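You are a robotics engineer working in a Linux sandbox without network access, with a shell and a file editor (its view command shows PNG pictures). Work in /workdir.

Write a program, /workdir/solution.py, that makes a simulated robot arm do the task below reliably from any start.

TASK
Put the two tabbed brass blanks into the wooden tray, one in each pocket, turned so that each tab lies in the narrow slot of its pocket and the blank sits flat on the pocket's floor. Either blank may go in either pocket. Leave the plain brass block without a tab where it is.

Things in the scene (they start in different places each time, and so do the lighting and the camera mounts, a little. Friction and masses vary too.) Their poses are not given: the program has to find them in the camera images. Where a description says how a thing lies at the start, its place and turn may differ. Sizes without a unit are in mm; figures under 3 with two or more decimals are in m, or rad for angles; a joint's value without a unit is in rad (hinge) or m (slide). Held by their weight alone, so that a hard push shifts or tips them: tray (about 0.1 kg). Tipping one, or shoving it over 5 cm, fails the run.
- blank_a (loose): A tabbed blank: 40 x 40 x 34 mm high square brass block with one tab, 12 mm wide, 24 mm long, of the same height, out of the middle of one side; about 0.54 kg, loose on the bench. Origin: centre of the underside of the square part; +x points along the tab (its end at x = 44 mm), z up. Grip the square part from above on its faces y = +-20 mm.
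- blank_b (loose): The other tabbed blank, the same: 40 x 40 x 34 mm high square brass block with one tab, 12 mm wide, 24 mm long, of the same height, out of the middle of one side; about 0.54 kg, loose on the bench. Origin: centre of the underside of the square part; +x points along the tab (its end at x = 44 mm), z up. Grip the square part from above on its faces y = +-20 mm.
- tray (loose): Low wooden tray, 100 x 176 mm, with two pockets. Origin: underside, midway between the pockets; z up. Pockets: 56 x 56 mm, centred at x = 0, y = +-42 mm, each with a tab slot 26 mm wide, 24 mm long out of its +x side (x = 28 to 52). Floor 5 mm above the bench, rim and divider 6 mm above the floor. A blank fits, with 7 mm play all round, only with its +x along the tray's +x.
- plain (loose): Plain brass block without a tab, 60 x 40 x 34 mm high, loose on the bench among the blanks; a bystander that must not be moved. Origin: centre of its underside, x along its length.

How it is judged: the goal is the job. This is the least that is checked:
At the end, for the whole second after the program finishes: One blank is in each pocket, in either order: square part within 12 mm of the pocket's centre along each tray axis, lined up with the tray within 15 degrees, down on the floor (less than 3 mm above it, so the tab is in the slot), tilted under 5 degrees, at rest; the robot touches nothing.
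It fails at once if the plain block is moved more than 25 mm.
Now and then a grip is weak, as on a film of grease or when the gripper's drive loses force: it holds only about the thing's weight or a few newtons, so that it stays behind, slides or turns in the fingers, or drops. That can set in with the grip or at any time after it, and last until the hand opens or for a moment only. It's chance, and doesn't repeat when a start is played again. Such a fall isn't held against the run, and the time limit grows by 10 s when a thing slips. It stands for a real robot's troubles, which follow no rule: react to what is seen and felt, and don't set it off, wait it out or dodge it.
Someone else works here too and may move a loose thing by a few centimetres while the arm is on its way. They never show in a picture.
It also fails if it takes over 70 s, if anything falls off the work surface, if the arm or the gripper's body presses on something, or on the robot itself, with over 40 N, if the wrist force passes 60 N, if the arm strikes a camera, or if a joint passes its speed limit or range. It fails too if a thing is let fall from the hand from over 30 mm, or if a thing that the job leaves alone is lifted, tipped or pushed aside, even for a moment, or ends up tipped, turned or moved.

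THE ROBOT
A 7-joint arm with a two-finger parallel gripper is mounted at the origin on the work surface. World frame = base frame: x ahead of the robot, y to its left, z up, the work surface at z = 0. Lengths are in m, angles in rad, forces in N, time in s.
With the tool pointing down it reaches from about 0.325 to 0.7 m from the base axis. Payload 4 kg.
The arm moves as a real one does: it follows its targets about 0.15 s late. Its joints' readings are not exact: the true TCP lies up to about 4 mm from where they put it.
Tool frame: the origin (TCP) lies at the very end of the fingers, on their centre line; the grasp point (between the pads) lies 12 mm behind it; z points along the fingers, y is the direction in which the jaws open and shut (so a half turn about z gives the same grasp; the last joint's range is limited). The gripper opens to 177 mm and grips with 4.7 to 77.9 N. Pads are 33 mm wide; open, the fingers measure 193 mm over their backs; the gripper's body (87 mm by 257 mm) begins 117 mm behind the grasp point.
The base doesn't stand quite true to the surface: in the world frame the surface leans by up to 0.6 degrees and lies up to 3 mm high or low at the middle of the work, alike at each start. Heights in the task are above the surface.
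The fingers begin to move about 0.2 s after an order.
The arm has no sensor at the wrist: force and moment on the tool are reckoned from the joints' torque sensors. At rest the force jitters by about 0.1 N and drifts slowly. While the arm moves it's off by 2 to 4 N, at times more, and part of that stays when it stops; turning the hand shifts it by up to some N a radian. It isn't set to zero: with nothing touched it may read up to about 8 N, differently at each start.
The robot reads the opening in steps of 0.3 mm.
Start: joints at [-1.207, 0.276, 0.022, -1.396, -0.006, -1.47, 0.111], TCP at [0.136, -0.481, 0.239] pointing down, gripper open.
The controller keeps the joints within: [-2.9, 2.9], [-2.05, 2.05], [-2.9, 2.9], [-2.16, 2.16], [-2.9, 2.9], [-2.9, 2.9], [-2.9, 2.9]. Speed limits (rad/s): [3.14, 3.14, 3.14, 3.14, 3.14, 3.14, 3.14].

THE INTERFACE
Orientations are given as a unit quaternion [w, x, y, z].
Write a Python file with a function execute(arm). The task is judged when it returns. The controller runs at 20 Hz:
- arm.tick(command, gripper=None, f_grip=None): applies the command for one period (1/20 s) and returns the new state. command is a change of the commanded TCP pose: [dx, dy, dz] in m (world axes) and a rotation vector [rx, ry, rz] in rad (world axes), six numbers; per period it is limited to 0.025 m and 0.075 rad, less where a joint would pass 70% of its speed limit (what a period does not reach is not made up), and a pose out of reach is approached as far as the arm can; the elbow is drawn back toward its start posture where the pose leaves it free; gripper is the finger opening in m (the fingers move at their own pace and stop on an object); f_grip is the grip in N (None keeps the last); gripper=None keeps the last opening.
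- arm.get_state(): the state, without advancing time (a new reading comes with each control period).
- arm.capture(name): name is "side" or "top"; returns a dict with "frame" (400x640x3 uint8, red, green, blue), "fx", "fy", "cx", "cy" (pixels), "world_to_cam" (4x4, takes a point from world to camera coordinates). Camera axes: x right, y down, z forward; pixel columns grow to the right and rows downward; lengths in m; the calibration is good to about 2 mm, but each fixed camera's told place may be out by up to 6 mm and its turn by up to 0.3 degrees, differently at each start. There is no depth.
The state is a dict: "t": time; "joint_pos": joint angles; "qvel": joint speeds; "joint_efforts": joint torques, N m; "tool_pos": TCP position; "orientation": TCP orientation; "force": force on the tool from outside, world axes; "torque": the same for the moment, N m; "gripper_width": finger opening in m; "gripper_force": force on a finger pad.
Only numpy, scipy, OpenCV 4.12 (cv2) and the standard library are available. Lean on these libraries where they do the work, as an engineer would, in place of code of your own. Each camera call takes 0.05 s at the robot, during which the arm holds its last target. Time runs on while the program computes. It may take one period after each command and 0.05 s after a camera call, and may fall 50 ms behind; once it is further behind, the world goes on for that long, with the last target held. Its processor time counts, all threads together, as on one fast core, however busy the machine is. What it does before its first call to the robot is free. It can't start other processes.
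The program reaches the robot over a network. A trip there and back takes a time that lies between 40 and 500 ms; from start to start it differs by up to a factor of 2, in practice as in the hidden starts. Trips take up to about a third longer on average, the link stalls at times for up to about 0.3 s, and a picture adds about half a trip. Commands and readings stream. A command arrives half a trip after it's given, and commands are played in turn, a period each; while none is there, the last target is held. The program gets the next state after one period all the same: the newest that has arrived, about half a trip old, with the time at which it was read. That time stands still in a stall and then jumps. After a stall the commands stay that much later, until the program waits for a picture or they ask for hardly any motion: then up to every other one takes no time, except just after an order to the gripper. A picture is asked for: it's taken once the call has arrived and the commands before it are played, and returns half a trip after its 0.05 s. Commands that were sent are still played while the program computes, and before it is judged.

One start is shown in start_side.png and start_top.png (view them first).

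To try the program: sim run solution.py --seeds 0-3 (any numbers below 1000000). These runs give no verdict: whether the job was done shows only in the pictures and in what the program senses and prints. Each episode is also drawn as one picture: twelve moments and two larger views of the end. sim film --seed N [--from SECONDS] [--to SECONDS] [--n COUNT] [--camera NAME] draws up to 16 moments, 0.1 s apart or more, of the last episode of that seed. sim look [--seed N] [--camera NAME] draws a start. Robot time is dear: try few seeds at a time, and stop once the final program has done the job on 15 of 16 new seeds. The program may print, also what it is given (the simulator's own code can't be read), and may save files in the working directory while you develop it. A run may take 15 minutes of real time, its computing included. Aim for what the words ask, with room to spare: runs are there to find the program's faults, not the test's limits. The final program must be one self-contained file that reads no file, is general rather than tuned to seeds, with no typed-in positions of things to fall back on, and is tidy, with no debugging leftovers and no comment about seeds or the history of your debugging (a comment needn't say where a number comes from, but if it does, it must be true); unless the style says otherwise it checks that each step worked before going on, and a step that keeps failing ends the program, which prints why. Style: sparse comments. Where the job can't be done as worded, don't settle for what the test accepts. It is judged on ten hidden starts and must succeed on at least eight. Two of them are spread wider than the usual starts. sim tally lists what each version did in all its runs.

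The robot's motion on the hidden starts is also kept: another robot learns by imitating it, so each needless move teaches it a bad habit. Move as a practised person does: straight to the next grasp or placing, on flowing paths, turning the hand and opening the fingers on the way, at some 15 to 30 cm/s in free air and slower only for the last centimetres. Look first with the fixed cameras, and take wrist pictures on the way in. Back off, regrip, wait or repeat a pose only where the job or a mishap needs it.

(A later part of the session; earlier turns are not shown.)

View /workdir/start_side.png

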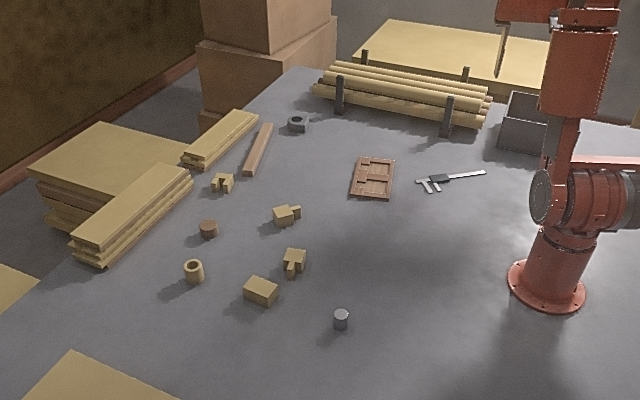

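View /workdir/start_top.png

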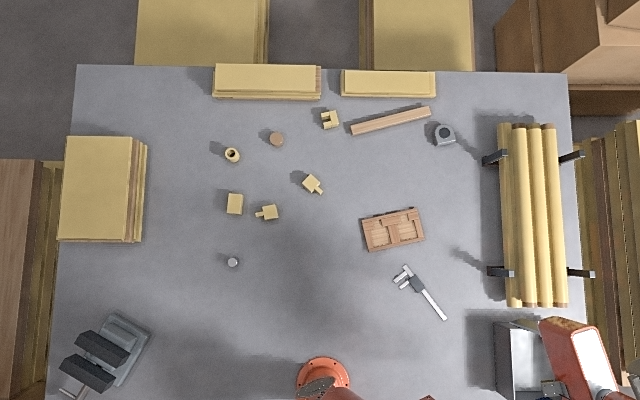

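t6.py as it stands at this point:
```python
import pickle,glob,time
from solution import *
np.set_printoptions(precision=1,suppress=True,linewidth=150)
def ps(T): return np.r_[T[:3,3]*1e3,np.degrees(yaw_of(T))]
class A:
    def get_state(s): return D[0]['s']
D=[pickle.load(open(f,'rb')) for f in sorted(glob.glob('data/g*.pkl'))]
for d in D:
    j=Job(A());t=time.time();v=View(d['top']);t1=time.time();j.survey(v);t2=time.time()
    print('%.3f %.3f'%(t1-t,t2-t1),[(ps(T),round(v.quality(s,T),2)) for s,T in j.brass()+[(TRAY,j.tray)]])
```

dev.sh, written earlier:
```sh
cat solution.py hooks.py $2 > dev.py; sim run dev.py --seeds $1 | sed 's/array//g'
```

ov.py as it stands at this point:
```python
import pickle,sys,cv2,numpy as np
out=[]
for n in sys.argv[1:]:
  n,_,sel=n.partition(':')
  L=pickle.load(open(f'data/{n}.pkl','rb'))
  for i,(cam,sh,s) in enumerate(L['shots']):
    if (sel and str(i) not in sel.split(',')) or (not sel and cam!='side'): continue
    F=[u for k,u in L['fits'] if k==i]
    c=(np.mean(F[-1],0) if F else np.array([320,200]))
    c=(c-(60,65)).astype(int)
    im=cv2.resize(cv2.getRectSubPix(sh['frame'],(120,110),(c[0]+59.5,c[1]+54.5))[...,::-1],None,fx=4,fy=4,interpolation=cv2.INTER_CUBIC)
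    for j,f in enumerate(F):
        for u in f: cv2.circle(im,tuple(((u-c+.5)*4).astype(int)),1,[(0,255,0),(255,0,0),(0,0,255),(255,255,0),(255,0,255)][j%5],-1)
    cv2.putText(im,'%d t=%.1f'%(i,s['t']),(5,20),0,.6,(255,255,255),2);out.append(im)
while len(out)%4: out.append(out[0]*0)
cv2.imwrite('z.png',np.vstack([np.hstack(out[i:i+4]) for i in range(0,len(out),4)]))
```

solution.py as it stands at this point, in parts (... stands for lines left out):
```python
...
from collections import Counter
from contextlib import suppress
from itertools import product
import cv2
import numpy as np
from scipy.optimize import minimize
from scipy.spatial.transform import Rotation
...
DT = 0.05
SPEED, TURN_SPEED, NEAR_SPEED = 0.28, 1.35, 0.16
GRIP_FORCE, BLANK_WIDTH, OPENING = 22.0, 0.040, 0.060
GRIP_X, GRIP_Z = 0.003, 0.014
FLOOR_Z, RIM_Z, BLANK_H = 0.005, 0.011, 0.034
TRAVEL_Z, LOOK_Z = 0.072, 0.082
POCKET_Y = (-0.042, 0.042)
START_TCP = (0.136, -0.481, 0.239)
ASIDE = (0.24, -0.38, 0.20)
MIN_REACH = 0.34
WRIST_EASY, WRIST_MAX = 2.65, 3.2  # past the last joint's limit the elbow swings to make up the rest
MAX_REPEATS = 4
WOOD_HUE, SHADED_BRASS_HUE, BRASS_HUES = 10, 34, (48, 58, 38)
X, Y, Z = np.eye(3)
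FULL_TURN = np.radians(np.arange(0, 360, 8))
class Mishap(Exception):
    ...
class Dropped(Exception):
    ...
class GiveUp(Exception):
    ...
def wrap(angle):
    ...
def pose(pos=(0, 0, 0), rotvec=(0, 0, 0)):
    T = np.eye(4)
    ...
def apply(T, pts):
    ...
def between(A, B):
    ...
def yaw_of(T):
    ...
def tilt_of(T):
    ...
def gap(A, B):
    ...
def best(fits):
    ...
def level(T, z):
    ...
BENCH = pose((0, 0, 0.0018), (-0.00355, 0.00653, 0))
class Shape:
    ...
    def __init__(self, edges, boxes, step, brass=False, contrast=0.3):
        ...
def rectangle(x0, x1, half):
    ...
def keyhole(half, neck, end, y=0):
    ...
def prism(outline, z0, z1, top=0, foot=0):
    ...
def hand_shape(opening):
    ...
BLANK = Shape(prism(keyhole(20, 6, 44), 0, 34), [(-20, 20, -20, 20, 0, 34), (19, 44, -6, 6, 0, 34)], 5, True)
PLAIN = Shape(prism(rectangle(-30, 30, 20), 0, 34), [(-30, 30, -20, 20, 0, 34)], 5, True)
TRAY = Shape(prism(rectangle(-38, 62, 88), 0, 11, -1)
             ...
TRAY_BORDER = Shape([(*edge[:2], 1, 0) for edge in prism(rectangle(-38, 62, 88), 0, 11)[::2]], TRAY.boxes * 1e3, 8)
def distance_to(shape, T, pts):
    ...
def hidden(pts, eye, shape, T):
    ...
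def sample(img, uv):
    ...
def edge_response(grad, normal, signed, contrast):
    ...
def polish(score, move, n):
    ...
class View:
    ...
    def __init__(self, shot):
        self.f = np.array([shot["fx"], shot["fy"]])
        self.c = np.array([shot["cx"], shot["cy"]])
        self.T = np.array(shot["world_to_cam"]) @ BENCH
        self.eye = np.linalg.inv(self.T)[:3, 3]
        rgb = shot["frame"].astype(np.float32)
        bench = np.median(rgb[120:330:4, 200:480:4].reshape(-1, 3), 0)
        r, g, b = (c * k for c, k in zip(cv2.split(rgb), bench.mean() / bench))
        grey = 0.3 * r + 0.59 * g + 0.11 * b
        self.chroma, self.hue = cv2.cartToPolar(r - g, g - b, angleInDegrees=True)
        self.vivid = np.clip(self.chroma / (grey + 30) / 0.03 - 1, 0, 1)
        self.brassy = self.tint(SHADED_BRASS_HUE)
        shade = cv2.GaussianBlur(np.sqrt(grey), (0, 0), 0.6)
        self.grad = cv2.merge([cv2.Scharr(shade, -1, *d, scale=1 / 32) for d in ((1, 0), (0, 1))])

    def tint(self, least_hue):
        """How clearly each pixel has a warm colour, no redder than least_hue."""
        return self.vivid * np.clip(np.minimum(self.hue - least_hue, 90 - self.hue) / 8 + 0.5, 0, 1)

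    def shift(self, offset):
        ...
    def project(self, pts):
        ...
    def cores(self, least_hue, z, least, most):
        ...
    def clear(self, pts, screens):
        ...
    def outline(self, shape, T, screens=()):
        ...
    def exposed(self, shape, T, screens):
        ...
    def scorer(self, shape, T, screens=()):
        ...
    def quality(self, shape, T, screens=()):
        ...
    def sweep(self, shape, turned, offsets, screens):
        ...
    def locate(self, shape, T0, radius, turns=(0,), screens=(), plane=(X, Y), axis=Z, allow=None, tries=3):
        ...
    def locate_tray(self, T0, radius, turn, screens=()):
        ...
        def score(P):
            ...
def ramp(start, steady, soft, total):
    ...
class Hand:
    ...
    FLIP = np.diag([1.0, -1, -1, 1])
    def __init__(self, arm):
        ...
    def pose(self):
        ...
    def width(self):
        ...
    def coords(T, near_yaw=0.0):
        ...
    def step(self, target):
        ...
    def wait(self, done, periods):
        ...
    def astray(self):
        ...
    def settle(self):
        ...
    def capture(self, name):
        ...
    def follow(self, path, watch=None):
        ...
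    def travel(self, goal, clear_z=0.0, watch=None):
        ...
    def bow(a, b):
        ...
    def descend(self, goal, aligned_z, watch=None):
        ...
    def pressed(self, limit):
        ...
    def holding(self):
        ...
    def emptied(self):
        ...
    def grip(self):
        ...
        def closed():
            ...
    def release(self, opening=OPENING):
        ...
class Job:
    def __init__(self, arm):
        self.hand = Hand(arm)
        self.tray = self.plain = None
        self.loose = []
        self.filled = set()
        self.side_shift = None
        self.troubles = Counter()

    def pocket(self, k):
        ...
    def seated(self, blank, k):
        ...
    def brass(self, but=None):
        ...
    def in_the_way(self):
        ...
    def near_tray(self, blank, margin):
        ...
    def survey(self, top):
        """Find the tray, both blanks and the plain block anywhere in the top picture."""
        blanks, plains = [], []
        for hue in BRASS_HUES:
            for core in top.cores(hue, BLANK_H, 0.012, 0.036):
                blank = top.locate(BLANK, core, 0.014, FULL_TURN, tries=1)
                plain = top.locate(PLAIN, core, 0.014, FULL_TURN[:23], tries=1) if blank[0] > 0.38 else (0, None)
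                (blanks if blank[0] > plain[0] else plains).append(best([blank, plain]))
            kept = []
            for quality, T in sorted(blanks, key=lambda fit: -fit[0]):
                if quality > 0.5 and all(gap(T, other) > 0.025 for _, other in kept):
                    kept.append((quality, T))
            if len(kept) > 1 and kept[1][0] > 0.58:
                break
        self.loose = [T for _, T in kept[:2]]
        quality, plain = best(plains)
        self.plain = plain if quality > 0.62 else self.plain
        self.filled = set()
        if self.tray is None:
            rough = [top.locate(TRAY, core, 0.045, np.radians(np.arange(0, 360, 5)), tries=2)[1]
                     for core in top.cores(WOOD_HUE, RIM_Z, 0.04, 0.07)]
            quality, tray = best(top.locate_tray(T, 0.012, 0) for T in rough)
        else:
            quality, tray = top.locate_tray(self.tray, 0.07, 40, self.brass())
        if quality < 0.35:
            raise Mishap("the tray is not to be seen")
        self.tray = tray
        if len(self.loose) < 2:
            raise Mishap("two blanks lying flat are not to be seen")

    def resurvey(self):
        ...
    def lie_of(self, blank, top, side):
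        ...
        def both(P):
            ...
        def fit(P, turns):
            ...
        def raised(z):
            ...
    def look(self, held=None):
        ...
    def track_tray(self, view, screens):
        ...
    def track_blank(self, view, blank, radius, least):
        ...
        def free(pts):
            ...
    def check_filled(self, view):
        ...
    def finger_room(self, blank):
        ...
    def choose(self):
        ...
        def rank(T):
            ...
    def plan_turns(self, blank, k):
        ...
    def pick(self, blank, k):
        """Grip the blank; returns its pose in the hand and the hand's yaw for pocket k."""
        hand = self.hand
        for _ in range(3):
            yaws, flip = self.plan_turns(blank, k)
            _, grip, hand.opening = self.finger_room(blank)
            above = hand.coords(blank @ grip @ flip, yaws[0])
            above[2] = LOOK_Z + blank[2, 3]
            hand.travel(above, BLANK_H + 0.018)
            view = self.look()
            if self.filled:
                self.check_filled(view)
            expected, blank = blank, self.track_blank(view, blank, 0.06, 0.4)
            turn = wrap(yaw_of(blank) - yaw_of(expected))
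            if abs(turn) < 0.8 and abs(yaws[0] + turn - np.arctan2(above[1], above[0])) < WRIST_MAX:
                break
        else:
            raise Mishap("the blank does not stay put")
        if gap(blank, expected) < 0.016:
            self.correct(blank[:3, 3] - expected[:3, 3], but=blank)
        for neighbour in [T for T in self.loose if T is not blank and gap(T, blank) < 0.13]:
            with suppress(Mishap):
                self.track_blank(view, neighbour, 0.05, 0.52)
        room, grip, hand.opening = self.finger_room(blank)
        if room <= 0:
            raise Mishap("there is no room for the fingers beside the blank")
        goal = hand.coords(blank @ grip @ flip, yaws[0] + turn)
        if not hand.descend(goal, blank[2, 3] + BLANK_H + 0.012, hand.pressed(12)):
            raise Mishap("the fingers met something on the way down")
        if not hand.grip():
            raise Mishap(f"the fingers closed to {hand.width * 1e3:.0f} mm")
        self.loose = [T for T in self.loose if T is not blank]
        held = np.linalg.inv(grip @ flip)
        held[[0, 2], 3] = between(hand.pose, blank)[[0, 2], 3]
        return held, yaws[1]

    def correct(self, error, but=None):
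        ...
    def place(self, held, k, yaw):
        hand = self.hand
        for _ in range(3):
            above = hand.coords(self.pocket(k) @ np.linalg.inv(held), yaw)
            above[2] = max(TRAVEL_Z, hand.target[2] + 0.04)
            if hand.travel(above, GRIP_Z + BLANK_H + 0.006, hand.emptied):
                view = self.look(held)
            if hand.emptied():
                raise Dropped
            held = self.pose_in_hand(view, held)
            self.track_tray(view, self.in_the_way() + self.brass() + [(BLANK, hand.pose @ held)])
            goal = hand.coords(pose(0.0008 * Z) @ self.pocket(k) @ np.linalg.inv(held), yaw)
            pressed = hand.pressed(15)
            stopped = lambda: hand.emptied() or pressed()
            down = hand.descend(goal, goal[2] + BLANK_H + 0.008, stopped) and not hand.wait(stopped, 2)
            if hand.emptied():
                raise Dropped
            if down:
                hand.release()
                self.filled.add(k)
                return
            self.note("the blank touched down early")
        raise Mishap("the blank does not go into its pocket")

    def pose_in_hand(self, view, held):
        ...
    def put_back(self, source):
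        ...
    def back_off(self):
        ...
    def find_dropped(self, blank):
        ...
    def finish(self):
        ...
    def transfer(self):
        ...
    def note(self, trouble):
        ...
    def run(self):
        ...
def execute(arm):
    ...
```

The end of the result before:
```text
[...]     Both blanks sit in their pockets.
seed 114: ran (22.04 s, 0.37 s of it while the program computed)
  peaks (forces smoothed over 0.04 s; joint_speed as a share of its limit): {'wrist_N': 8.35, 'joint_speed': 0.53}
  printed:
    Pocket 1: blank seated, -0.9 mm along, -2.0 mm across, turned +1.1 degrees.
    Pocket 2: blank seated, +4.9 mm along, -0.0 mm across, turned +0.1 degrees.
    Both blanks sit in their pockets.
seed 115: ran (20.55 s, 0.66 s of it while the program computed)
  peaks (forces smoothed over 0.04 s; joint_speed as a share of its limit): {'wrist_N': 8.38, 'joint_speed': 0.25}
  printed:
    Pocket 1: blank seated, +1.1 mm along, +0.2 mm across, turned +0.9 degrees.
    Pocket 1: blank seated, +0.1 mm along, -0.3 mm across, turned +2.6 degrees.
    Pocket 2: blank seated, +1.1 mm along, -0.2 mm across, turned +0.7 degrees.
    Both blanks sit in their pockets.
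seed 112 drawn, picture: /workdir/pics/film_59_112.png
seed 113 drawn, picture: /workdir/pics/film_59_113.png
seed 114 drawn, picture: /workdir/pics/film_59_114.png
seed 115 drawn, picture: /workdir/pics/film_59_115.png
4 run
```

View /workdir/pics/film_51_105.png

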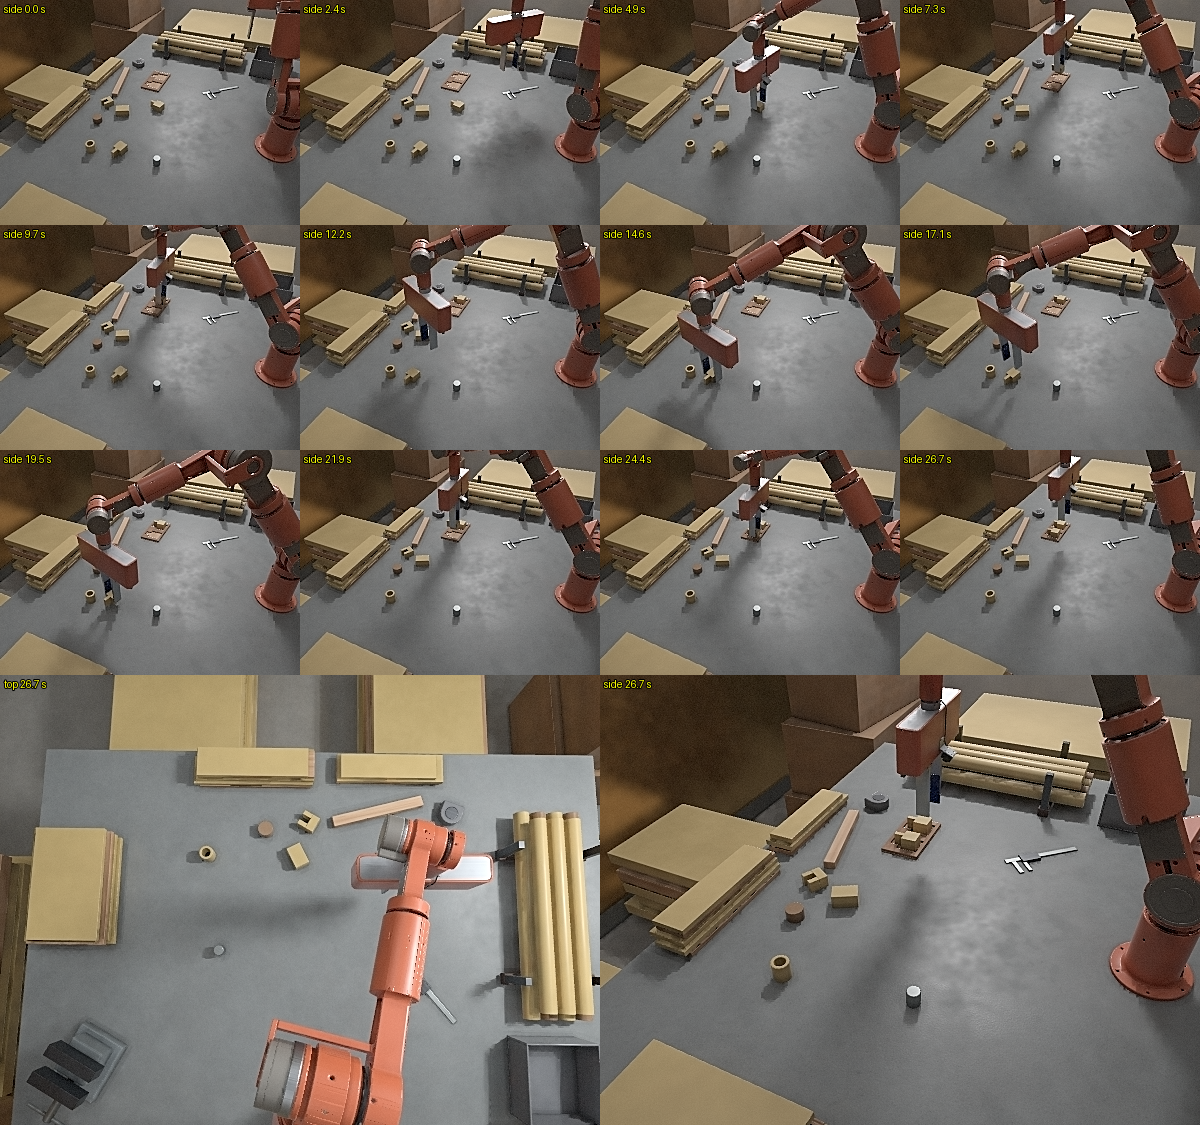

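```bash
cd /workdir; cat > i6.py <<'E'

MAX_REPEATS=2
def truth(): pass
E
sh dev.sh 112 i6.py | tee o.txt; python3 - <<'E'
import pickle,cv2,numpy as np,re
from solution import *
n=re.search(r'log (r\d+)',open('o.txt').read())[1];L=pickle.load(open(f'data/{n}.pkl','rb'))
i=3;sh=L['shots'][i][1];v=View(sh);c=[u for k,u in L['fits'] if k==i][-1].mean(0)
f=lambda im:cv2.resize(cv2.getRectSubPix(im,(90,90),tuple(c)),None,fx=7,fy=7,interpolation=cv2.INTER_CUBIC)
g=lambda a:cv2.cvtColor((np.clip(a,0,1)*255).astype(np.uint8),cv2.COLOR_GRAY2BGR)
cv2.imwrite('z.png',np.hstack([f(sh['frame'][...,::-1].copy()),f(g(v.brassy)),f(g(v.hue/90))]))
E
```

View /workdir/z.png

```text
seed 112: ran (27.58 s, 0.71 s of it while the program computed)
  peaks (forces smoothed over 0.04 s; joint_speed as a share of its limit): {'wrist_N': 9.69, 'joint_speed': 0.42}
  printed:
      0.1 survey [974ms] [([580.8, 135.8, -47.9]), ([ 505.1,  276.6, -101.4]), ([ 460.6, -186. ,  -27.5])]
      4.3 locate [24ms] hand q=0.77 d=[-1.9 -6.8  6.6]
      4.3 look [79ms] lag [-0.  -3.6 -0.4 -4.7]
      5.8 grip [23ms] w=40.1 f=21.8 err [-1.9 -0.2 -1.4  2. ]
    Trying again: the blank slipped out of the fingers.
      7.2 release [21ms] F=[ 3.9  1.1 -1.5] err [ 0.1  1.7 -0.3  3.1]
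      8.2 locate [16ms] hand q=0.78 d=[-1.1 -5.8  5.9]
      8.2 look [55ms] lag [-0.3 -0.2 -0.4  0.3]
      8.9 locate [20ms] hand q=0.76 d=[-0.9 -4.8  4.9]
      8.9 look [51ms] lag [-0.2  0.8 -0.6  3.1]
     10.2 grip [14ms] w=40.3 f=21.8 err [ 0.9  0.2 -0.3 -0.6]
     13.0 locate [24ms] hand q=0.73 d=[-3.7 -6.6  5.3]
     13.0 look [69ms] lag [-0.7  0.2 -0.1  0.9]
     13.0 locate [16ms] blank q=0.45 d=[ 0.5 -0.   0.  -0.   0.   0. ]
     13.0 locate [20ms] blank q=0.53 d=[-0.4  0.  -2.6 -0.   0.   0. ]
     13.0 locate [40ms] blank q=0.50 d=[ 1.8  0.  -2.9 -0.  -2.2  0. ]
     13.0 locate_tray [96ms] q=0.68 d=[-0.7 -2.5 -0.4]
     14.5 release [13ms] F=[ 2.3 -1.  -0.6] err [ 1.8 -1.4  0.7 -0.3]
     17.9 locate [24ms] hand q=0.71 d=[ 0.5 -4.9  5.7]
     17.9 look [76ms] lag [-1.   0.7 -0.1  0.5]
     17.9 locate_tray [96ms] q=0.65 d=[-3.7 -2.9 -1. ]
     17.9 locate [32ms] blank q=0.27 d=[ 0.4  0.1  0.  -3.   0.   0. ]
    Trying again: a blank does not sit in its pocket.
     22.2 survey [1052ms] [([ 439.3, -223.1,  -27.4]), ([ 504.9,  273.9, -102.9]), ([ 460.7, -186.3,  -27.7])]
     22.2 locate_tray [96ms] q=0.64 d=[-4.6 -5.3 -1. ]
     22.2 lie_of [96ms] [ -1.7 -41.5   5.    1.5   0.    0. ]
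     22.2 lie_of [0ms] [-181.8  425.     0.   -74.3    0.     0. ]
     26.2 locate [36ms] hand q=0.74 d=[-0.2 -4.8  5.2]
     26.2 look [78ms] lag [-0.1 -0.7 -0.4 -0.6]
     26.2 locate_tray [116ms] q=0.65 d=[ 1.  -0.4  0.4]
     26.2 locate [44ms] blank q=0.27 d=[-0.   0.3  0.  -3.6  0.   0. ]
    Stopped: a blank does not sit in its pocket, 2 times.
    log r991162086
seed 112 drawn, picture: /workdir/pics/film_60_112.png
1 run
```

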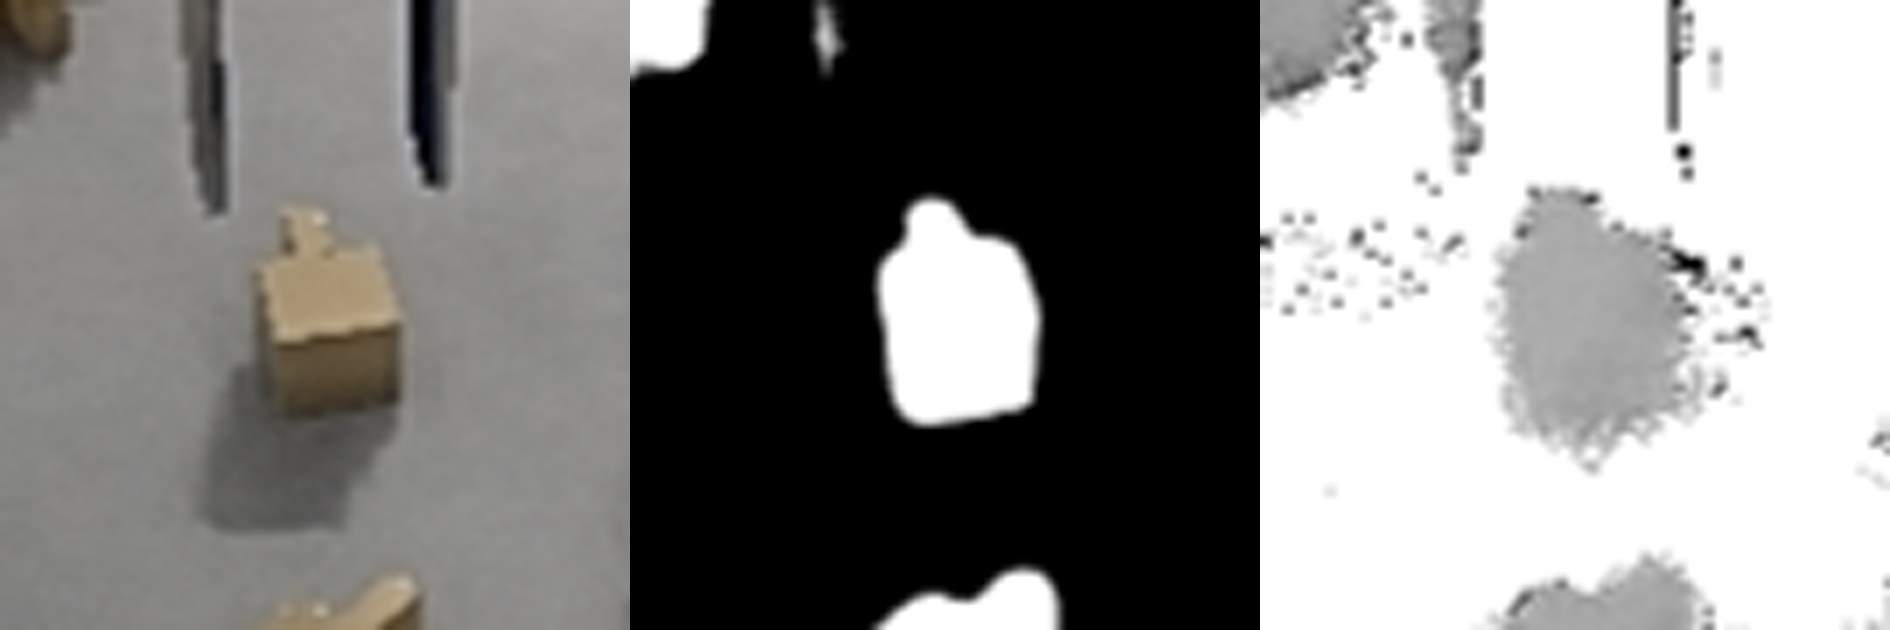

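```bash
cd /workdir; python3 - <<'E'
import pickle,cv2,numpy as np,re
from solution import *
n=re.search(r'log (r\d+)',open('o.txt').read())[1];L=pickle.load(open(f'data/{n}.pkl','rb'))
i=5;sh=L['shots'][i][1];v=View(sh);c=[u for k,u in L['fits'] if k==i][-1].mean(0)
f=lambda im:cv2.resize(cv2.getRectSubPix(im,(90,90),tuple(c)),None,fx=7,fy=7,interpolation=cv2.INTER_CUBIC)
g=lambda a:cv2.cvtColor((np.clip(a,0,1)*255).astype(np.uint8),cv2.COLOR_GRAY2BGR)
cv2.imwrite('z.png',np.hstack([f(sh['frame'][...,::-1].copy()),f(g(v.brassy)),f(g(v.hue/90))]))
u,w=c.astype(int);print(sh['frame'][w-8:w+8:2,u],v.hue[w-8:w+8:2,u],v.chroma[w-8:w+8:2,u])
E
```

View /workdir/z.png

```text
[[141 133 125]
 [255 255 255]
 [255 255 251]
 [255 255 254]
 [255 255 255]
 [ 59  40  18]
 [104  80  55]
 [ 95  71  46]] [ 41.42139 243.92926 170.44482 236.15787 243.92926  49.47798  46.12913
  46.2052 ] [ 9.2923355  4.164594   1.8558426  3.2855804  4.164594  28.522436
 33.47278   33.61276  ]
```

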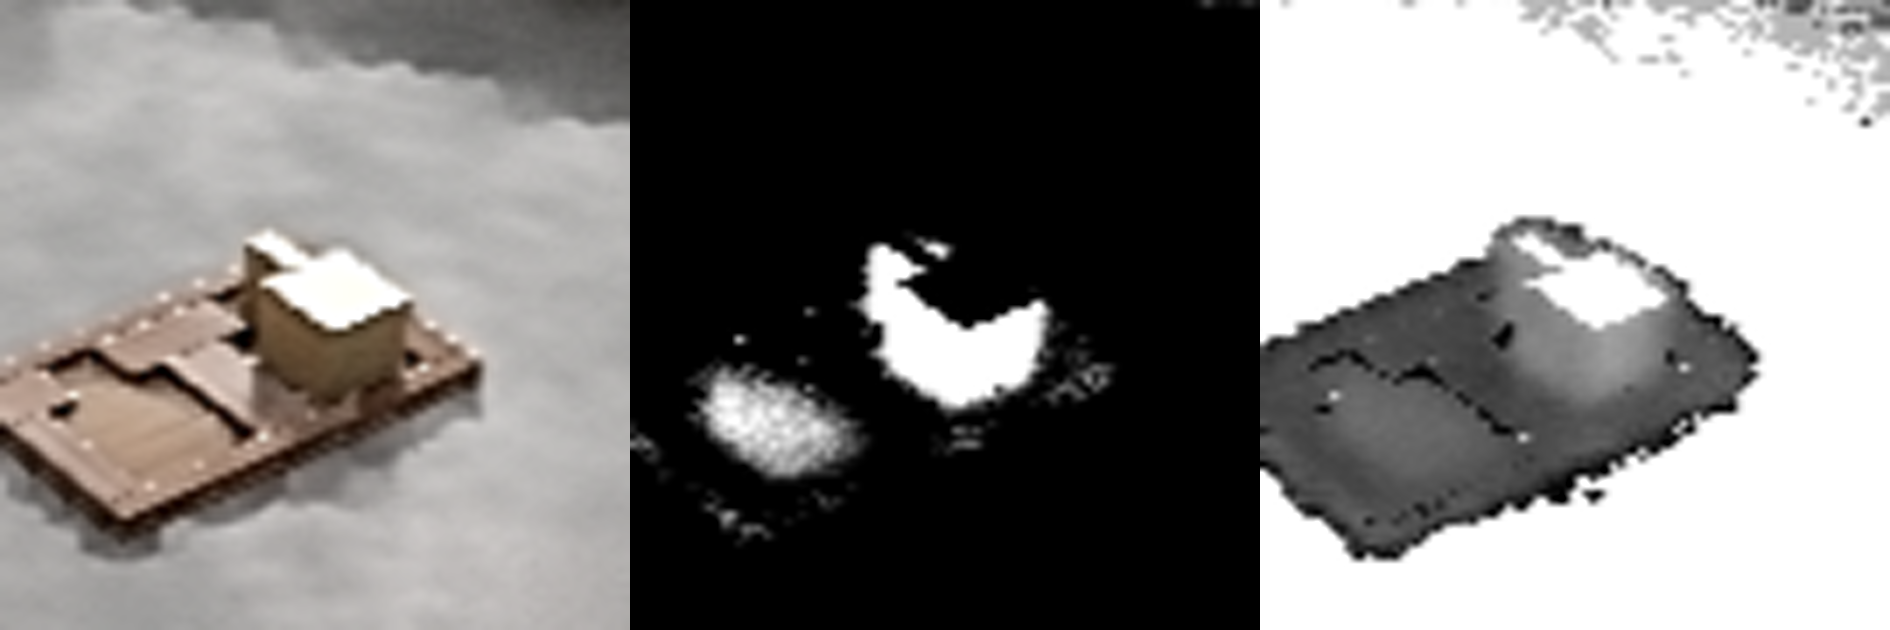

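```bash
cd /workdir; python3 - <<'E'
s=open('solution.py').read()
def rep(a,b):
    global s
    assert s.count(a)==1,a
    s=s.replace(a,b)
rep('''        self.brassy = ''','''        self.glare = np.clip((np.maximum(rgb[..., 0], rgb[..., 1]) - 235) / 12, 0, 1)
        self.brassy = ''')
rep('''        """How clearly each pixel has a warm colour, no redder than least_hue."""
        return self.vivid * np.clip(np.minimum(self.hue - least_hue, 90 - self.hue) / 8 + 0.5, 0, 1)''','''        """How clearly each pixel has a warm colour no redder than least_hue, or is too bright to tell."""
        warm = self.vivid * np.clip(np.minimum(self.hue - least_hue, 90 - self.hue) / 8 + 0.5, 0, 1)
        return np.maximum(warm, self.glare)''')
rep('''            if self.filled:
                self.check_filled(view)
''','''            if self.unchecked and self.check_filled(view):
                self.unchecked = False
''')
rep('''                self.filled.add(k)
''','''                self.filled.add(k)
                self.unchecked = True
''')
rep('''        self.filled = set()
        self.side_shift''','''        self.filled, self.unchecked = set(), False
        self.side_shift''')
rep('''        self.filled = set()
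        if self.tray''','''        self.filled, self.unchecked = set(), False
        if self.tray''')
open('solution.py','w').write(s)
E
OMP_NUM_THREADS=1 python3 t6.py | sed 's/array//g;s/np.float64//g' | grep -o '(0\.[0-9]*)' | paste - - - - | tr '\n' '|';echo; sim run solution.py --seeds 112,200-202;  sim run solution.py --seeds 203-206
```

```text
(0.76)	(0.72)	(0.75)	(0.33)|(0.73)	(0.72)	(0.68)	(0.35)|(0.74)	(0.7)	(0.76)	(0.3)|(0.76)	(0.71)	(0.83)	(0.36)|(0.75)	(0.67)	(0.74)	(0.33)|(0.8)	(0.77)	(0.72)	(0.23)|(0.72)	(0.7)	(0.75)	(0.33)|(0.69)	(0.66)	(0.79)	(0.33)|(0.79)	(0.72)	(0.73)	(0.27)|(0.75)	(0.68)	(0.79)	(0.27)|(0.74)	(0.67)	(0.77)	(0.3)|(0.78)	(0.63)	(0.71)	(0.36)|
seed 112: ran (22.12 s, 0.5 s of it while the program computed)
  peaks (forces smoothed over 0.04 s; joint_speed as a share of its limit): {'wrist_N': 9.33, 'joint_speed': 0.44}
  printed:
    Pocket 1: blank seated, +0.9 mm along, -0.2 mm across, turned -3.3 degrees.
    Pocket 1: blank seated, -0.7 mm along, -0.1 mm across, turned -1.4 degrees.
    Pocket 2: blank seated, +0.8 mm along, +0.4 mm across, turned -5.8 degrees.
    Both blanks sit in their pockets.
seed 200: ran (23.06 s, 0.42 s of it while the program computed)
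  peaks (forces smoothed over 0.04 s; joint_speed as a share of its limit): {'wrist_N': 8.32, 'joint_speed': 0.62}
  printed:
    Pocket 1: blank seated, +0.0 mm along, +0.0 mm across, turned -0.2 degrees.
    Pocket 1: blank seated, -0.6 mm along, -0.6 mm across, turned -0.5 degrees.
    Pocket 2: blank seated, -0.6 mm along, +0.1 mm across, turned +1.2 degrees.
    Both blanks sit in their pockets.
seed 201: ran (30.72 s, 0.71 s of it while the program computed)
  peaks (forces smoothed over 0.04 s; joint_speed as a share of its limit): {'wrist_N': 8.06, 'joint_speed': 0.5}
  printed:
    Pocket 1: blank seated, +1.6 mm along, +4.1 mm across, turned +2.0 degrees.
    Trying again: the blank slipped out of the fingers.
    Trying again: the blank slipped out of the fingers.
    Pocket 1: blank seated, +1.1 mm along, +4.9 mm across, turned +0.7 degrees.
    Pocket 2: blank seated, -0.9 mm along, +0.4 mm across, turned +0.0 degrees.
    Both blanks sit in their pockets.
seed 202: ran (21.17 s, 0.46 s of it while the program computed)
  peaks (forces smoothed over 0.04 s; joint_speed as a share of its limit): {'wrist_N': 8.04, 'joint_speed': 0.49}
  printed:
    Pocket 1: blank seated, -0.2 mm along, +0.6 mm across, turned +2.5 degrees.
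    Pocket 1: blank seated, -0.7 mm along, -0.5 mm across, turned +0.9 degrees.
    Pocket 2: blank seated, +0.5 mm along, -0.4 mm across, turned +2.9 degrees.
    Both blanks sit in their pockets.
seed 112 drawn, picture: /workdir/pics/film_64_112.png
seed 200 drawn, picture: /workdir/pics/film_64_200.png
seed 201 drawn, picture: /workdir/pics/film_64_201.png
seed 202 drawn, picture: /workdir/pics/film_64_202.png
4 run
seed 203: ran (25.27 s, 0.53 s of it while the program computed)
  peaks (forces smoothed over 0.04 s; joint_speed as a share of its limit): {'wrist_N': 9.07, 'joint_speed': 0.32}; upsets: ['blank_a was moved 23 mm at 5.5 s']
  printed:
    Pocket 1: blank seated, +0.7 mm along, -1.1 mm across, turned -4.6 degrees.
    Pocket 1: blank seated, -0.7 mm along, +0.4 mm across, turned -4.6 degrees.
    Pocket 2: blank seated, -2.3 mm along, +1.6 mm across, turned +0.5 degrees.
    Both blanks sit in their pockets.
seed 204: ran (21.99 s, 0.62 s of it while the program computed)
  peaks (forces smoothed over 0.04 s; joint_speed as a share of its limit): {'wrist_N': 7.46, 'joint_speed': 0.29}
  printed:
    Pocket 1: blank seated, -0.8 mm along, +0.9 mm across, turned -2.6 degrees.
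    Pocket 1: blank seated, -0.1 mm along, +0.3 mm across, turned +0.6 degrees.
    Pocket 2: blank seated, -0.7 mm along, -0.4 mm across, turned +3.7 degrees.
    Both blanks sit in their pockets.
seed 205: ran (31.73 s, 0.42 s of it while the program computed)
  peaks (forces smoothed over 0.04 s; joint_speed as a share of its limit): {'wrist_N': 9.09, 'joint_speed': 0.36}; upsets: ['blank_a was moved 21 mm at 3.2 s']
  printed:
    Trying again: the blank slipped out of the fingers.
    Pocket 1: blank seated, -1.4 mm along, -1.7 mm across, turned +0.2 degrees.
    Trying again: the blank slipped out of the fingers.
    Pocket 1: blank seated, -0.5 mm along, -0.3 mm across, turned +0.6 degrees.
    Pocket 2: blank seated, -1.8 mm along, +3.5 mm across, turned +0.0 degrees.
    Both blanks sit in their pockets.
seed 206: ran (21.35 s, 0.53 s of it while the program computed)
  peaks (forces smoothed over 0.04 s; joint_speed as a share of its limit): {'wrist_N': 8.72, 'joint_speed': 0.17}; upsets: ['blank_a was moved 22 mm at 3.1 s']
  printed:
    Pocket 1: blank seated, -0.4 mm along, -1.3 mm across, turned +3.0 degrees.
    Pocket 1: blank seated, -0.4 mm along, +0.5 mm across, turned -0.3 degrees.
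    Pocket 2: blank seated, -1.0 mm along, +0.3 mm across, turned +1.3 degrees.
    Both blanks sit in their pockets.
seed 203 drawn, picture: /workdir/pics/film_68_203.png
seed 204 drawn, picture: /workdir/pics/film_68_204.png
seed 205 drawn, picture: /workdir/pics/film_68_205.png
seed 206 drawn, picture: /workdir/pics/film_68_206.png
4 run
```

```bash
cd /workdir; for s in 207-209 210-212 213-215; do sim run solution.py --seeds $s; done; sim tally | tail -8
```

```text
seed 207: ran (22.67 s, 0.53 s of it while the program computed)
  peaks (forces smoothed over 0.04 s; joint_speed as a share of its limit): {'wrist_N': 9.16, 'joint_speed': 0.62}; upsets: ['blank_a was moved 16 mm at 2.6 s']
  printed:
    Pocket 1: blank seated, -1.7 mm along, -3.7 mm across, turned +4.1 degrees.
    Pocket 1: blank seated, -3.0 mm along, -1.9 mm across, turned -1.3 degrees.
    Pocket 2: blank seated, +1.1 mm along, -2.6 mm across, turned +0.2 degrees.
    Both blanks sit in their pockets.
seed 208: ran (21.02 s, 0.53 s of it while the program computed)
  peaks (forces smoothed over 0.04 s; joint_speed as a share of its limit): {'wrist_N': 8.8, 'joint_speed': 0.42}
  printed:
    Pocket 1: blank seated, +0.4 mm along, -1.6 mm across, turned +1.4 degrees.
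    Pocket 1: blank seated, +0.0 mm along, -3.4 mm across, turned +1.8 degrees.
    Pocket 2: blank seated, -0.0 mm along, -2.8 mm across, turned -0.9 degrees.
    Both blanks sit in their pockets.
seed 209: ran (21.97 s, 0.89 s of it while the program computed)
  peaks (forces smoothed over 0.04 s; joint_speed as a share of its limit): {'wrist_N': 8.37, 'joint_speed': 0.32}
  printed:
    Pocket 1: blank seated, +0.4 mm along, -0.3 mm across, turned +0.5 degrees.
    Pocket 1: blank seated, -0.4 mm along, +0.4 mm across, turned -0.1 degrees.
    Pocket 2: blank seated, +0.6 mm along, -1.3 mm across, turned -0.0 degrees.
    Both blanks sit in their pockets.
seed 207 drawn, picture: /workdir/pics/film_71_207.png
seed 208 drawn, picture: /workdir/pics/film_71_208.png
seed 209 drawn, picture: /workdir/pics/film_71_209.png
3 run
seed 210: ran (26.11 s, 0.73 s of it while the program computed)
  peaks (forces smoothed over 0.04 s; joint_speed as a share of its limit): {'wrist_N': 9.09, 'joint_speed': 0.36}; upsets: ['blank_a was moved 23 mm at 14.2 s']
  printed:
    Pocket 1: blank seated, -2.0 mm along, -0.6 mm across, turned -0.2 degrees.
    Pocket 1: blank seated, -1.5 mm along, -2.0 mm across, turned +1.2 degrees.
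    Pocket 2: blank seated, -2.5 mm along, +1.3 mm across, turned +0.7 degrees.
    Both blanks sit in their pockets.
seed 211: ran (22.71 s, 0.51 s of it while the program computed)
  peaks (forces smoothed over 0.04 s; joint_speed as a share of its limit): {'wrist_N': 7.89, 'joint_speed': 0.32}; upsets: ['blank_a was moved 22 mm at 3.4 s']
  printed:
    Pocket 1: blank seated, -0.6 mm along, -0.6 mm across, turned +0.5 degrees.
    Pocket 2: blank seated, -1.2 mm along, +0.1 mm across, turned +0.3 degrees.
    Both blanks sit in their pockets.
seed 212: ran (25.42 s, 0.56 s of it while the program computed)
  peaks (forces smoothed over 0.04 s; joint_speed as a share of its limit): {'wrist_N': 20.0, 'joint_speed': 0.22}
  printed:
    Trying again: the blank touched down early.
    Pocket 1: blank seated, -0.2 mm along, -3.5 mm across, turned -0.1 degrees.
    Pocket 1: blank seated, +0.1 mm along, -3.4 mm across, turned +0.4 degrees.
    Pocket 2: blank seated, +0.7 mm along, -1.0 mm across, turned +1.1 degrees.
    Both blanks sit in their pockets.
seed 210 drawn, picture: /workdir/pics/film_74_210.png
seed 211 drawn, picture: /workdir/pics/film_74_211.png
seed 212 drawn, picture: /workdir/pics/film_74_212.png
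3 run
seed 213: ran (21.39 s, 0.45 s of it while the program computed)
  peaks (forces smoothed over 0.04 s; joint_speed as a share of its limit): {'wrist_N': 7.41, 'joint_speed': 0.28}
  printed:
    Pocket 1: blank seated, -1.4 mm along, -0.5 mm across, turned -1.2 degrees.
    Pocket 2: blank seated, -0.9 mm along, +1.4 mm across, turned -1.2 degrees.
    Both blanks sit in their pockets.
seed 214: ran (23.52 s, 0.57 s of it while the program computed)
  peaks (forces smoothed over 0.04 s; joint_speed as a share of its limit): {'wrist_N': 7.78, 'joint_speed': 0.54}; upsets: ['blank_a was moved 24 mm at 2.7 s']
  printed:
    Pocket 1: blank seated, +0.5 mm along, -2.0 mm across, turned +2.2 degrees.
    Pocket 1: blank seated, +1.0 mm along, -1.9 mm across, turned +1.0 degrees.
    Pocket 2: blank seated, +0.6 mm along, -2.7 mm across, turned -0.5 degrees.
    Both blanks sit in their pockets.
seed 215: ran (23.12 s, 0.53 s of it while the program computed)
  peaks (forces smoothed over 0.04 s; joint_speed as a share of its limit): {'wrist_N': 8.33, 'joint_speed': 0.53}; upsets: ['blank_a was moved 25 mm at 3.7 s']
  printed:
    Pocket 1: blank seated, -0.3 mm along, -0.8 mm across, turned +0.7 degrees.
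    Pocket 1: blank seated, -0.8 mm along, -2.1 mm across, turned +2.1 degrees.
    Pocket 2: blank seated, +1.6 mm along, -0.8 mm across, turned +1.0 degrees.
    Both blanks sit in their pockets.
seed 213 drawn, picture: /workdir/pics/film_77_213.png
seed 214 drawn, picture: /workdir/pics/film_77_214.png
seed 215 drawn, picture: /workdir/pics/film_77_215.png
3 run
version 14, dev.py: 2 runs, on seeds 11-12; peak wrist force 9 N, highest fall 35 mm, largest shift of a thing to be left alone 0 mm
version 15, dev.py: 2 runs, on seeds 11,13; peak wrist force 9 N, highest fall 0 mm, largest shift of a thing to be left alone 0 mm
version 16, dev.py: 1 runs, on seeds 11; peak wrist force 34 N, highest fall 0 mm, largest shift of a thing to be left alone 0 mm
version 17, dev.py: 2 runs, on seeds 0,12; peak wrist force 8 N, highest fall 0 mm, largest shift of a thing to be left alone 0 mm
version 18, dev.py: 1 runs, on seeds 5; peak wrist force 8 N, highest fall 0 mm, largest shift of a thing to be left alone 0 mm
version 19, solution.py: 16 runs, on seeds 100-115; peak wrist force 10 N, highest fall 0 mm, largest shift of a thing to be left alone 0 mm
version 20, dev.py: 1 runs, on seeds 112; peak wrist force 10 N, highest fall 0 mm, largest shift of a thing to be left alone 0 mm
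version 21, solution.py as it stands: 17 runs, on seeds 112,200-215; peak wrist force 20 N, highest fall 0 mm, largest shift of a thing to be left alone 0 mm
```

```bash
cd /workdir; python3 - <<'E'
import cv2,glob,numpy as np
o=[]
for s in range(200,216):
    im=cv2.imread(sorted(glob.glob(f'pics/film_*_{s}.png'))[-1])[675:,600:]
    c=cv2.resize(im[105:255,255:445],None,fx=2.5,fy=2.5,interpolation=cv2.INTER_CUBIC);cv2.putText(c,str(s),(5,22),0,.8,(0,255,255),2);o.append(c)
cv2.imwrite('z.png',np.vstack([np.hstack(o[i:i+4]) for i in range(0,16,4)]))
E
sim film --seed 212 --from 7.5 --to 13 --n 12 --camera side; sim tally | cut -c1-170 | head -14
```

View /workdir/z.png

```text
picture: /workdir/pics/part_0_212.png
versions 1-9: 23 runs
version 10, dev.py: 4 runs, on seeds 0-2,4; peak wrist force 9 N, highest fall 0 mm, largest shift of a thing to be left alone 0 mm
version 11, dev.py: 4 runs, on seeds 4-7; peak wrist force 9 N, highest fall 0 mm, largest shift of a thing to be left alone 0 mm
version 12, dev.py: 2 runs, on seeds 0,8; peak wrist force 9 N, highest fall 38 mm, largest shift of a thing to be left alone 0 mm
version 13, dev.py: 2 runs, on seeds 9-10; peak wrist force 9 N, highest fall 37 mm, largest shift of a thing to be left alone 0 mm
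version 14, dev.py: 2 runs, on seeds 11-12; peak wrist force 9 N, highest fall 35 mm, largest shift of a thing to be left alone 0 mm
version 15, dev.py: 2 runs, on seeds 11,13; peak wrist force 9 N, highest fall 0 mm, largest shift of a thing to be left alone 0 mm
version 16, dev.py: 1 runs, on seeds 11; peak wrist force 34 N, highest fall 0 mm, largest shift of a thing to be left alone 0 mm
version 17, dev.py: 2 runs, on seeds 0,12; peak wrist force 8 N, highest fall 0 mm, largest shift of a thing to be left alone 0 mm
version 18, dev.py: 1 runs, on seeds 5; peak wrist force 8 N, highest fall 0 mm, largest shift of a thing to be left alone 0 mm
version 19, solution.py: 16 runs, on seeds 100-115; peak wrist force 10 N, highest fall 0 mm, largest shift of a thing to be left alone 0 mm
version 20, dev.py: 1 runs, on seeds 112; peak wrist force 10 N, highest fall 0 mm, largest shift of a thing to be left alone 0 mm
version 21, solution.py as it stands: 17 runs, on seeds 112,200-215; peak wrist force 20 N, highest fall 0 mm, largest shift of a thing to be left alone 0 mm
```

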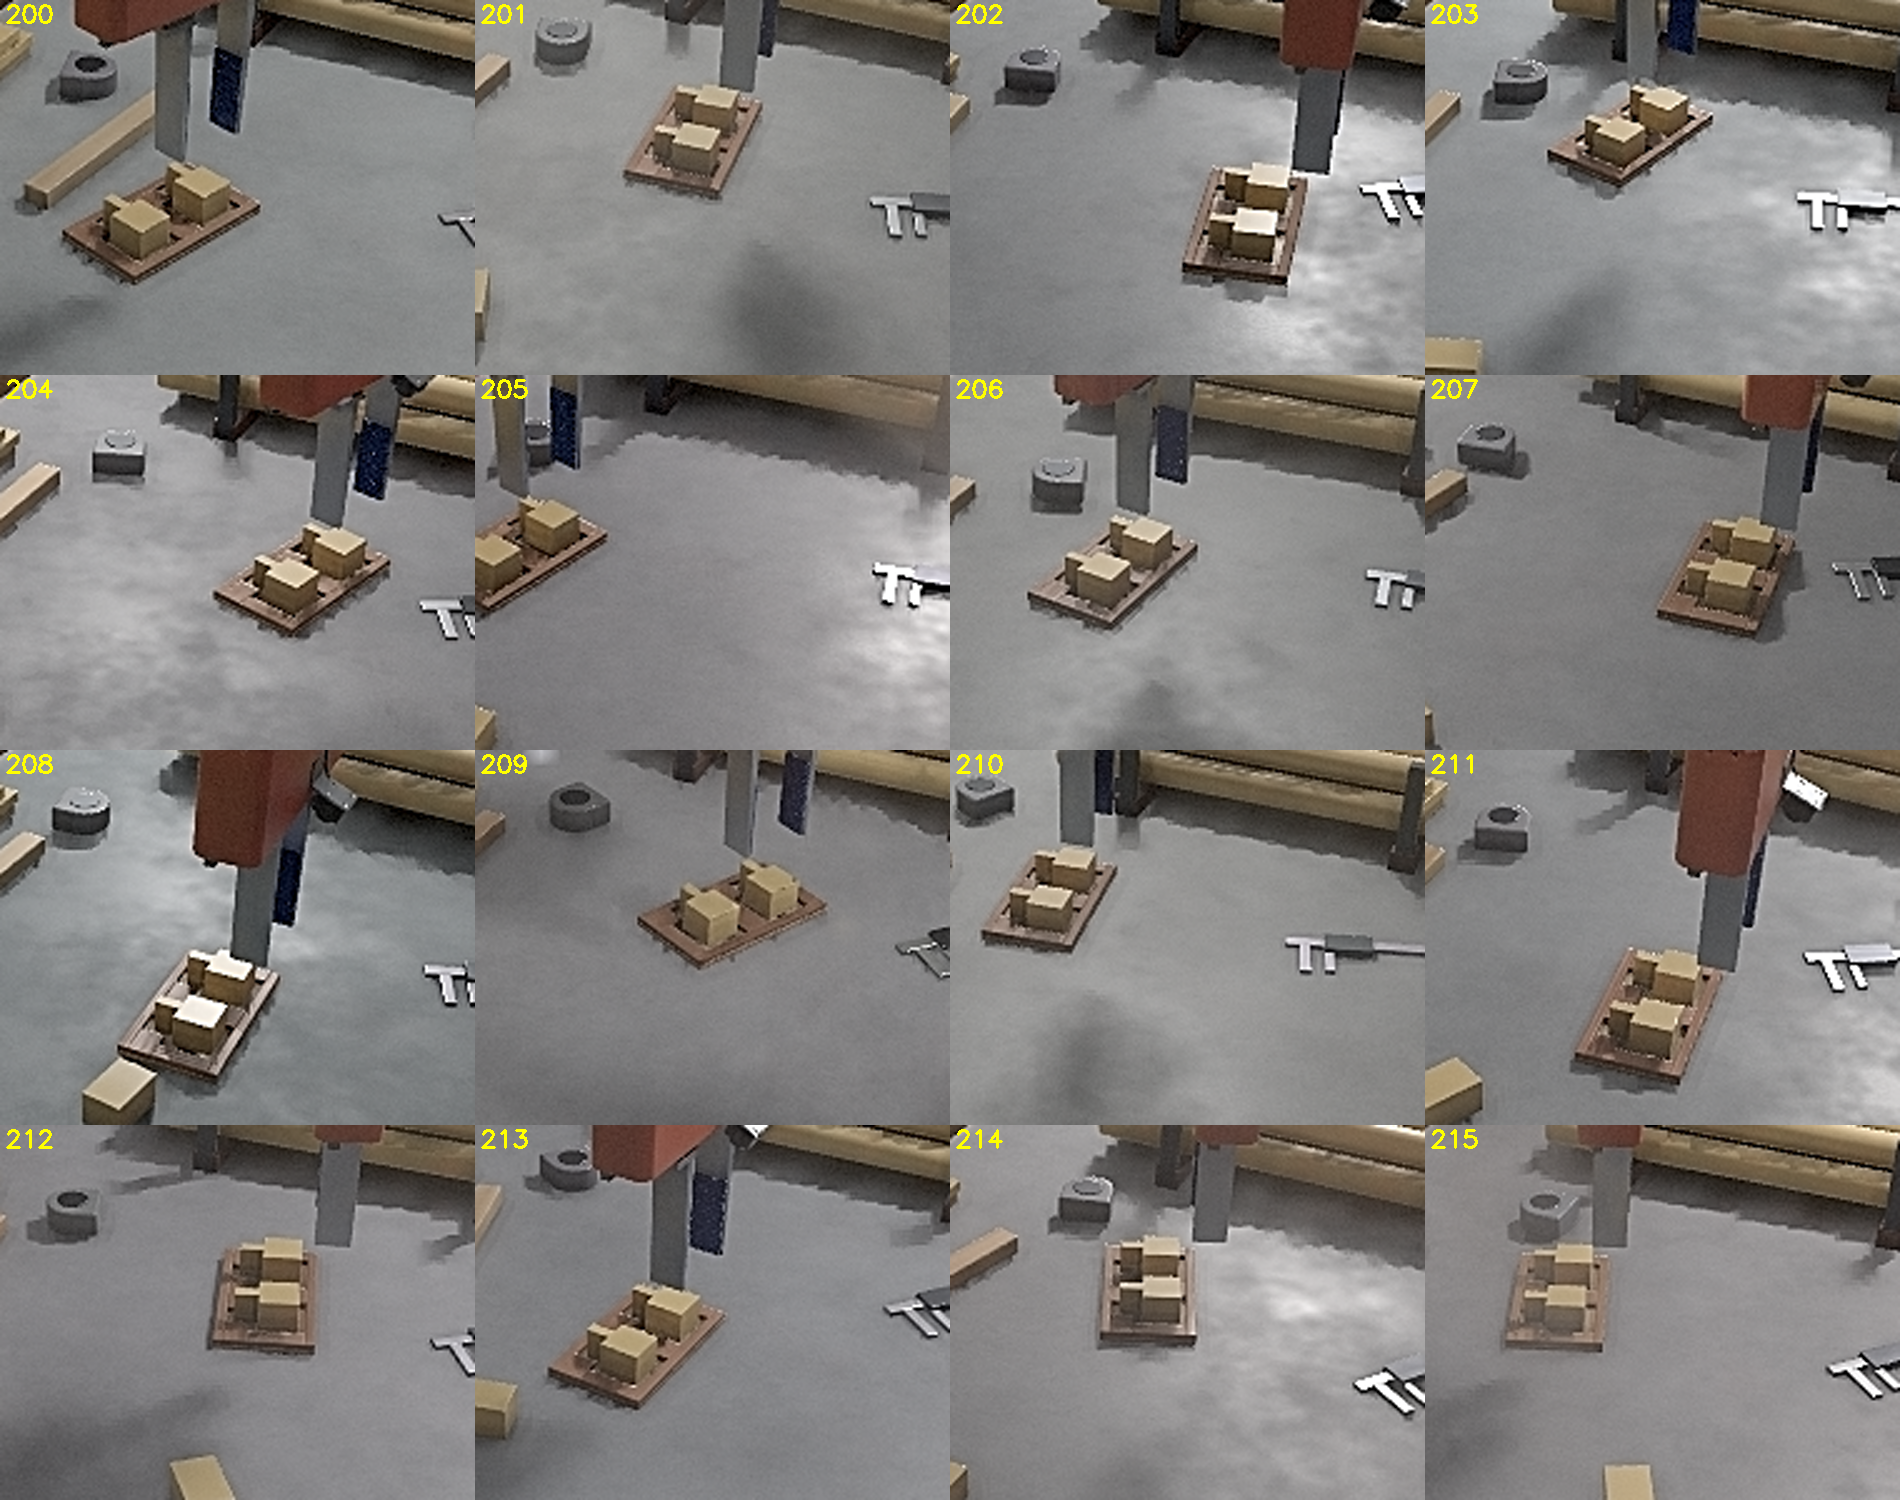

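View /workdir/pics/part_0_212.png

```bash
cd /workdir; mkdir -p dev; mv t[0-9]*.py i*.py probe*.py grab.py mont.py z.py z.png m_*.png ov*.py tr.py pl.py vis.py hooks.py dev.py dev.sh o.txt data dev/; rm -rf __pycache__; ls; grep -n '#\|open(\|seed' solution.py; sim tally | tail -1
```

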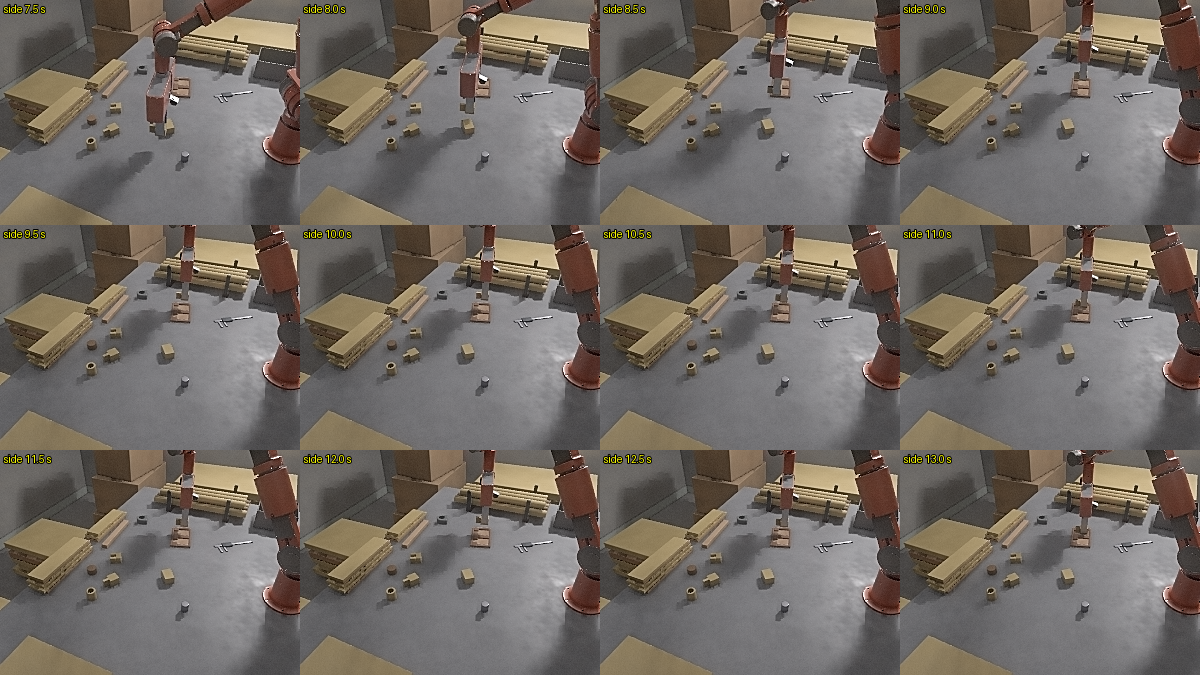

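```text
dev
pics
solution.py
start_side.png
start_top.png
28:WRIST_EASY, WRIST_MAX = 2.65, 3.2  # past the last joint's limit the elbow swings to make up the rest
87:# The bench as the arm's readings place it, measured by touching it with the fingertips.
370:        # The controller's first target is the stated start, a few mm from the first reading.
version 21, solution.py as it stands: 17 runs, on seeds 112,200-215; peak wrist force 20 N, highest fall 0 mm, largest shift of a thing to be left alone 0 mm
```

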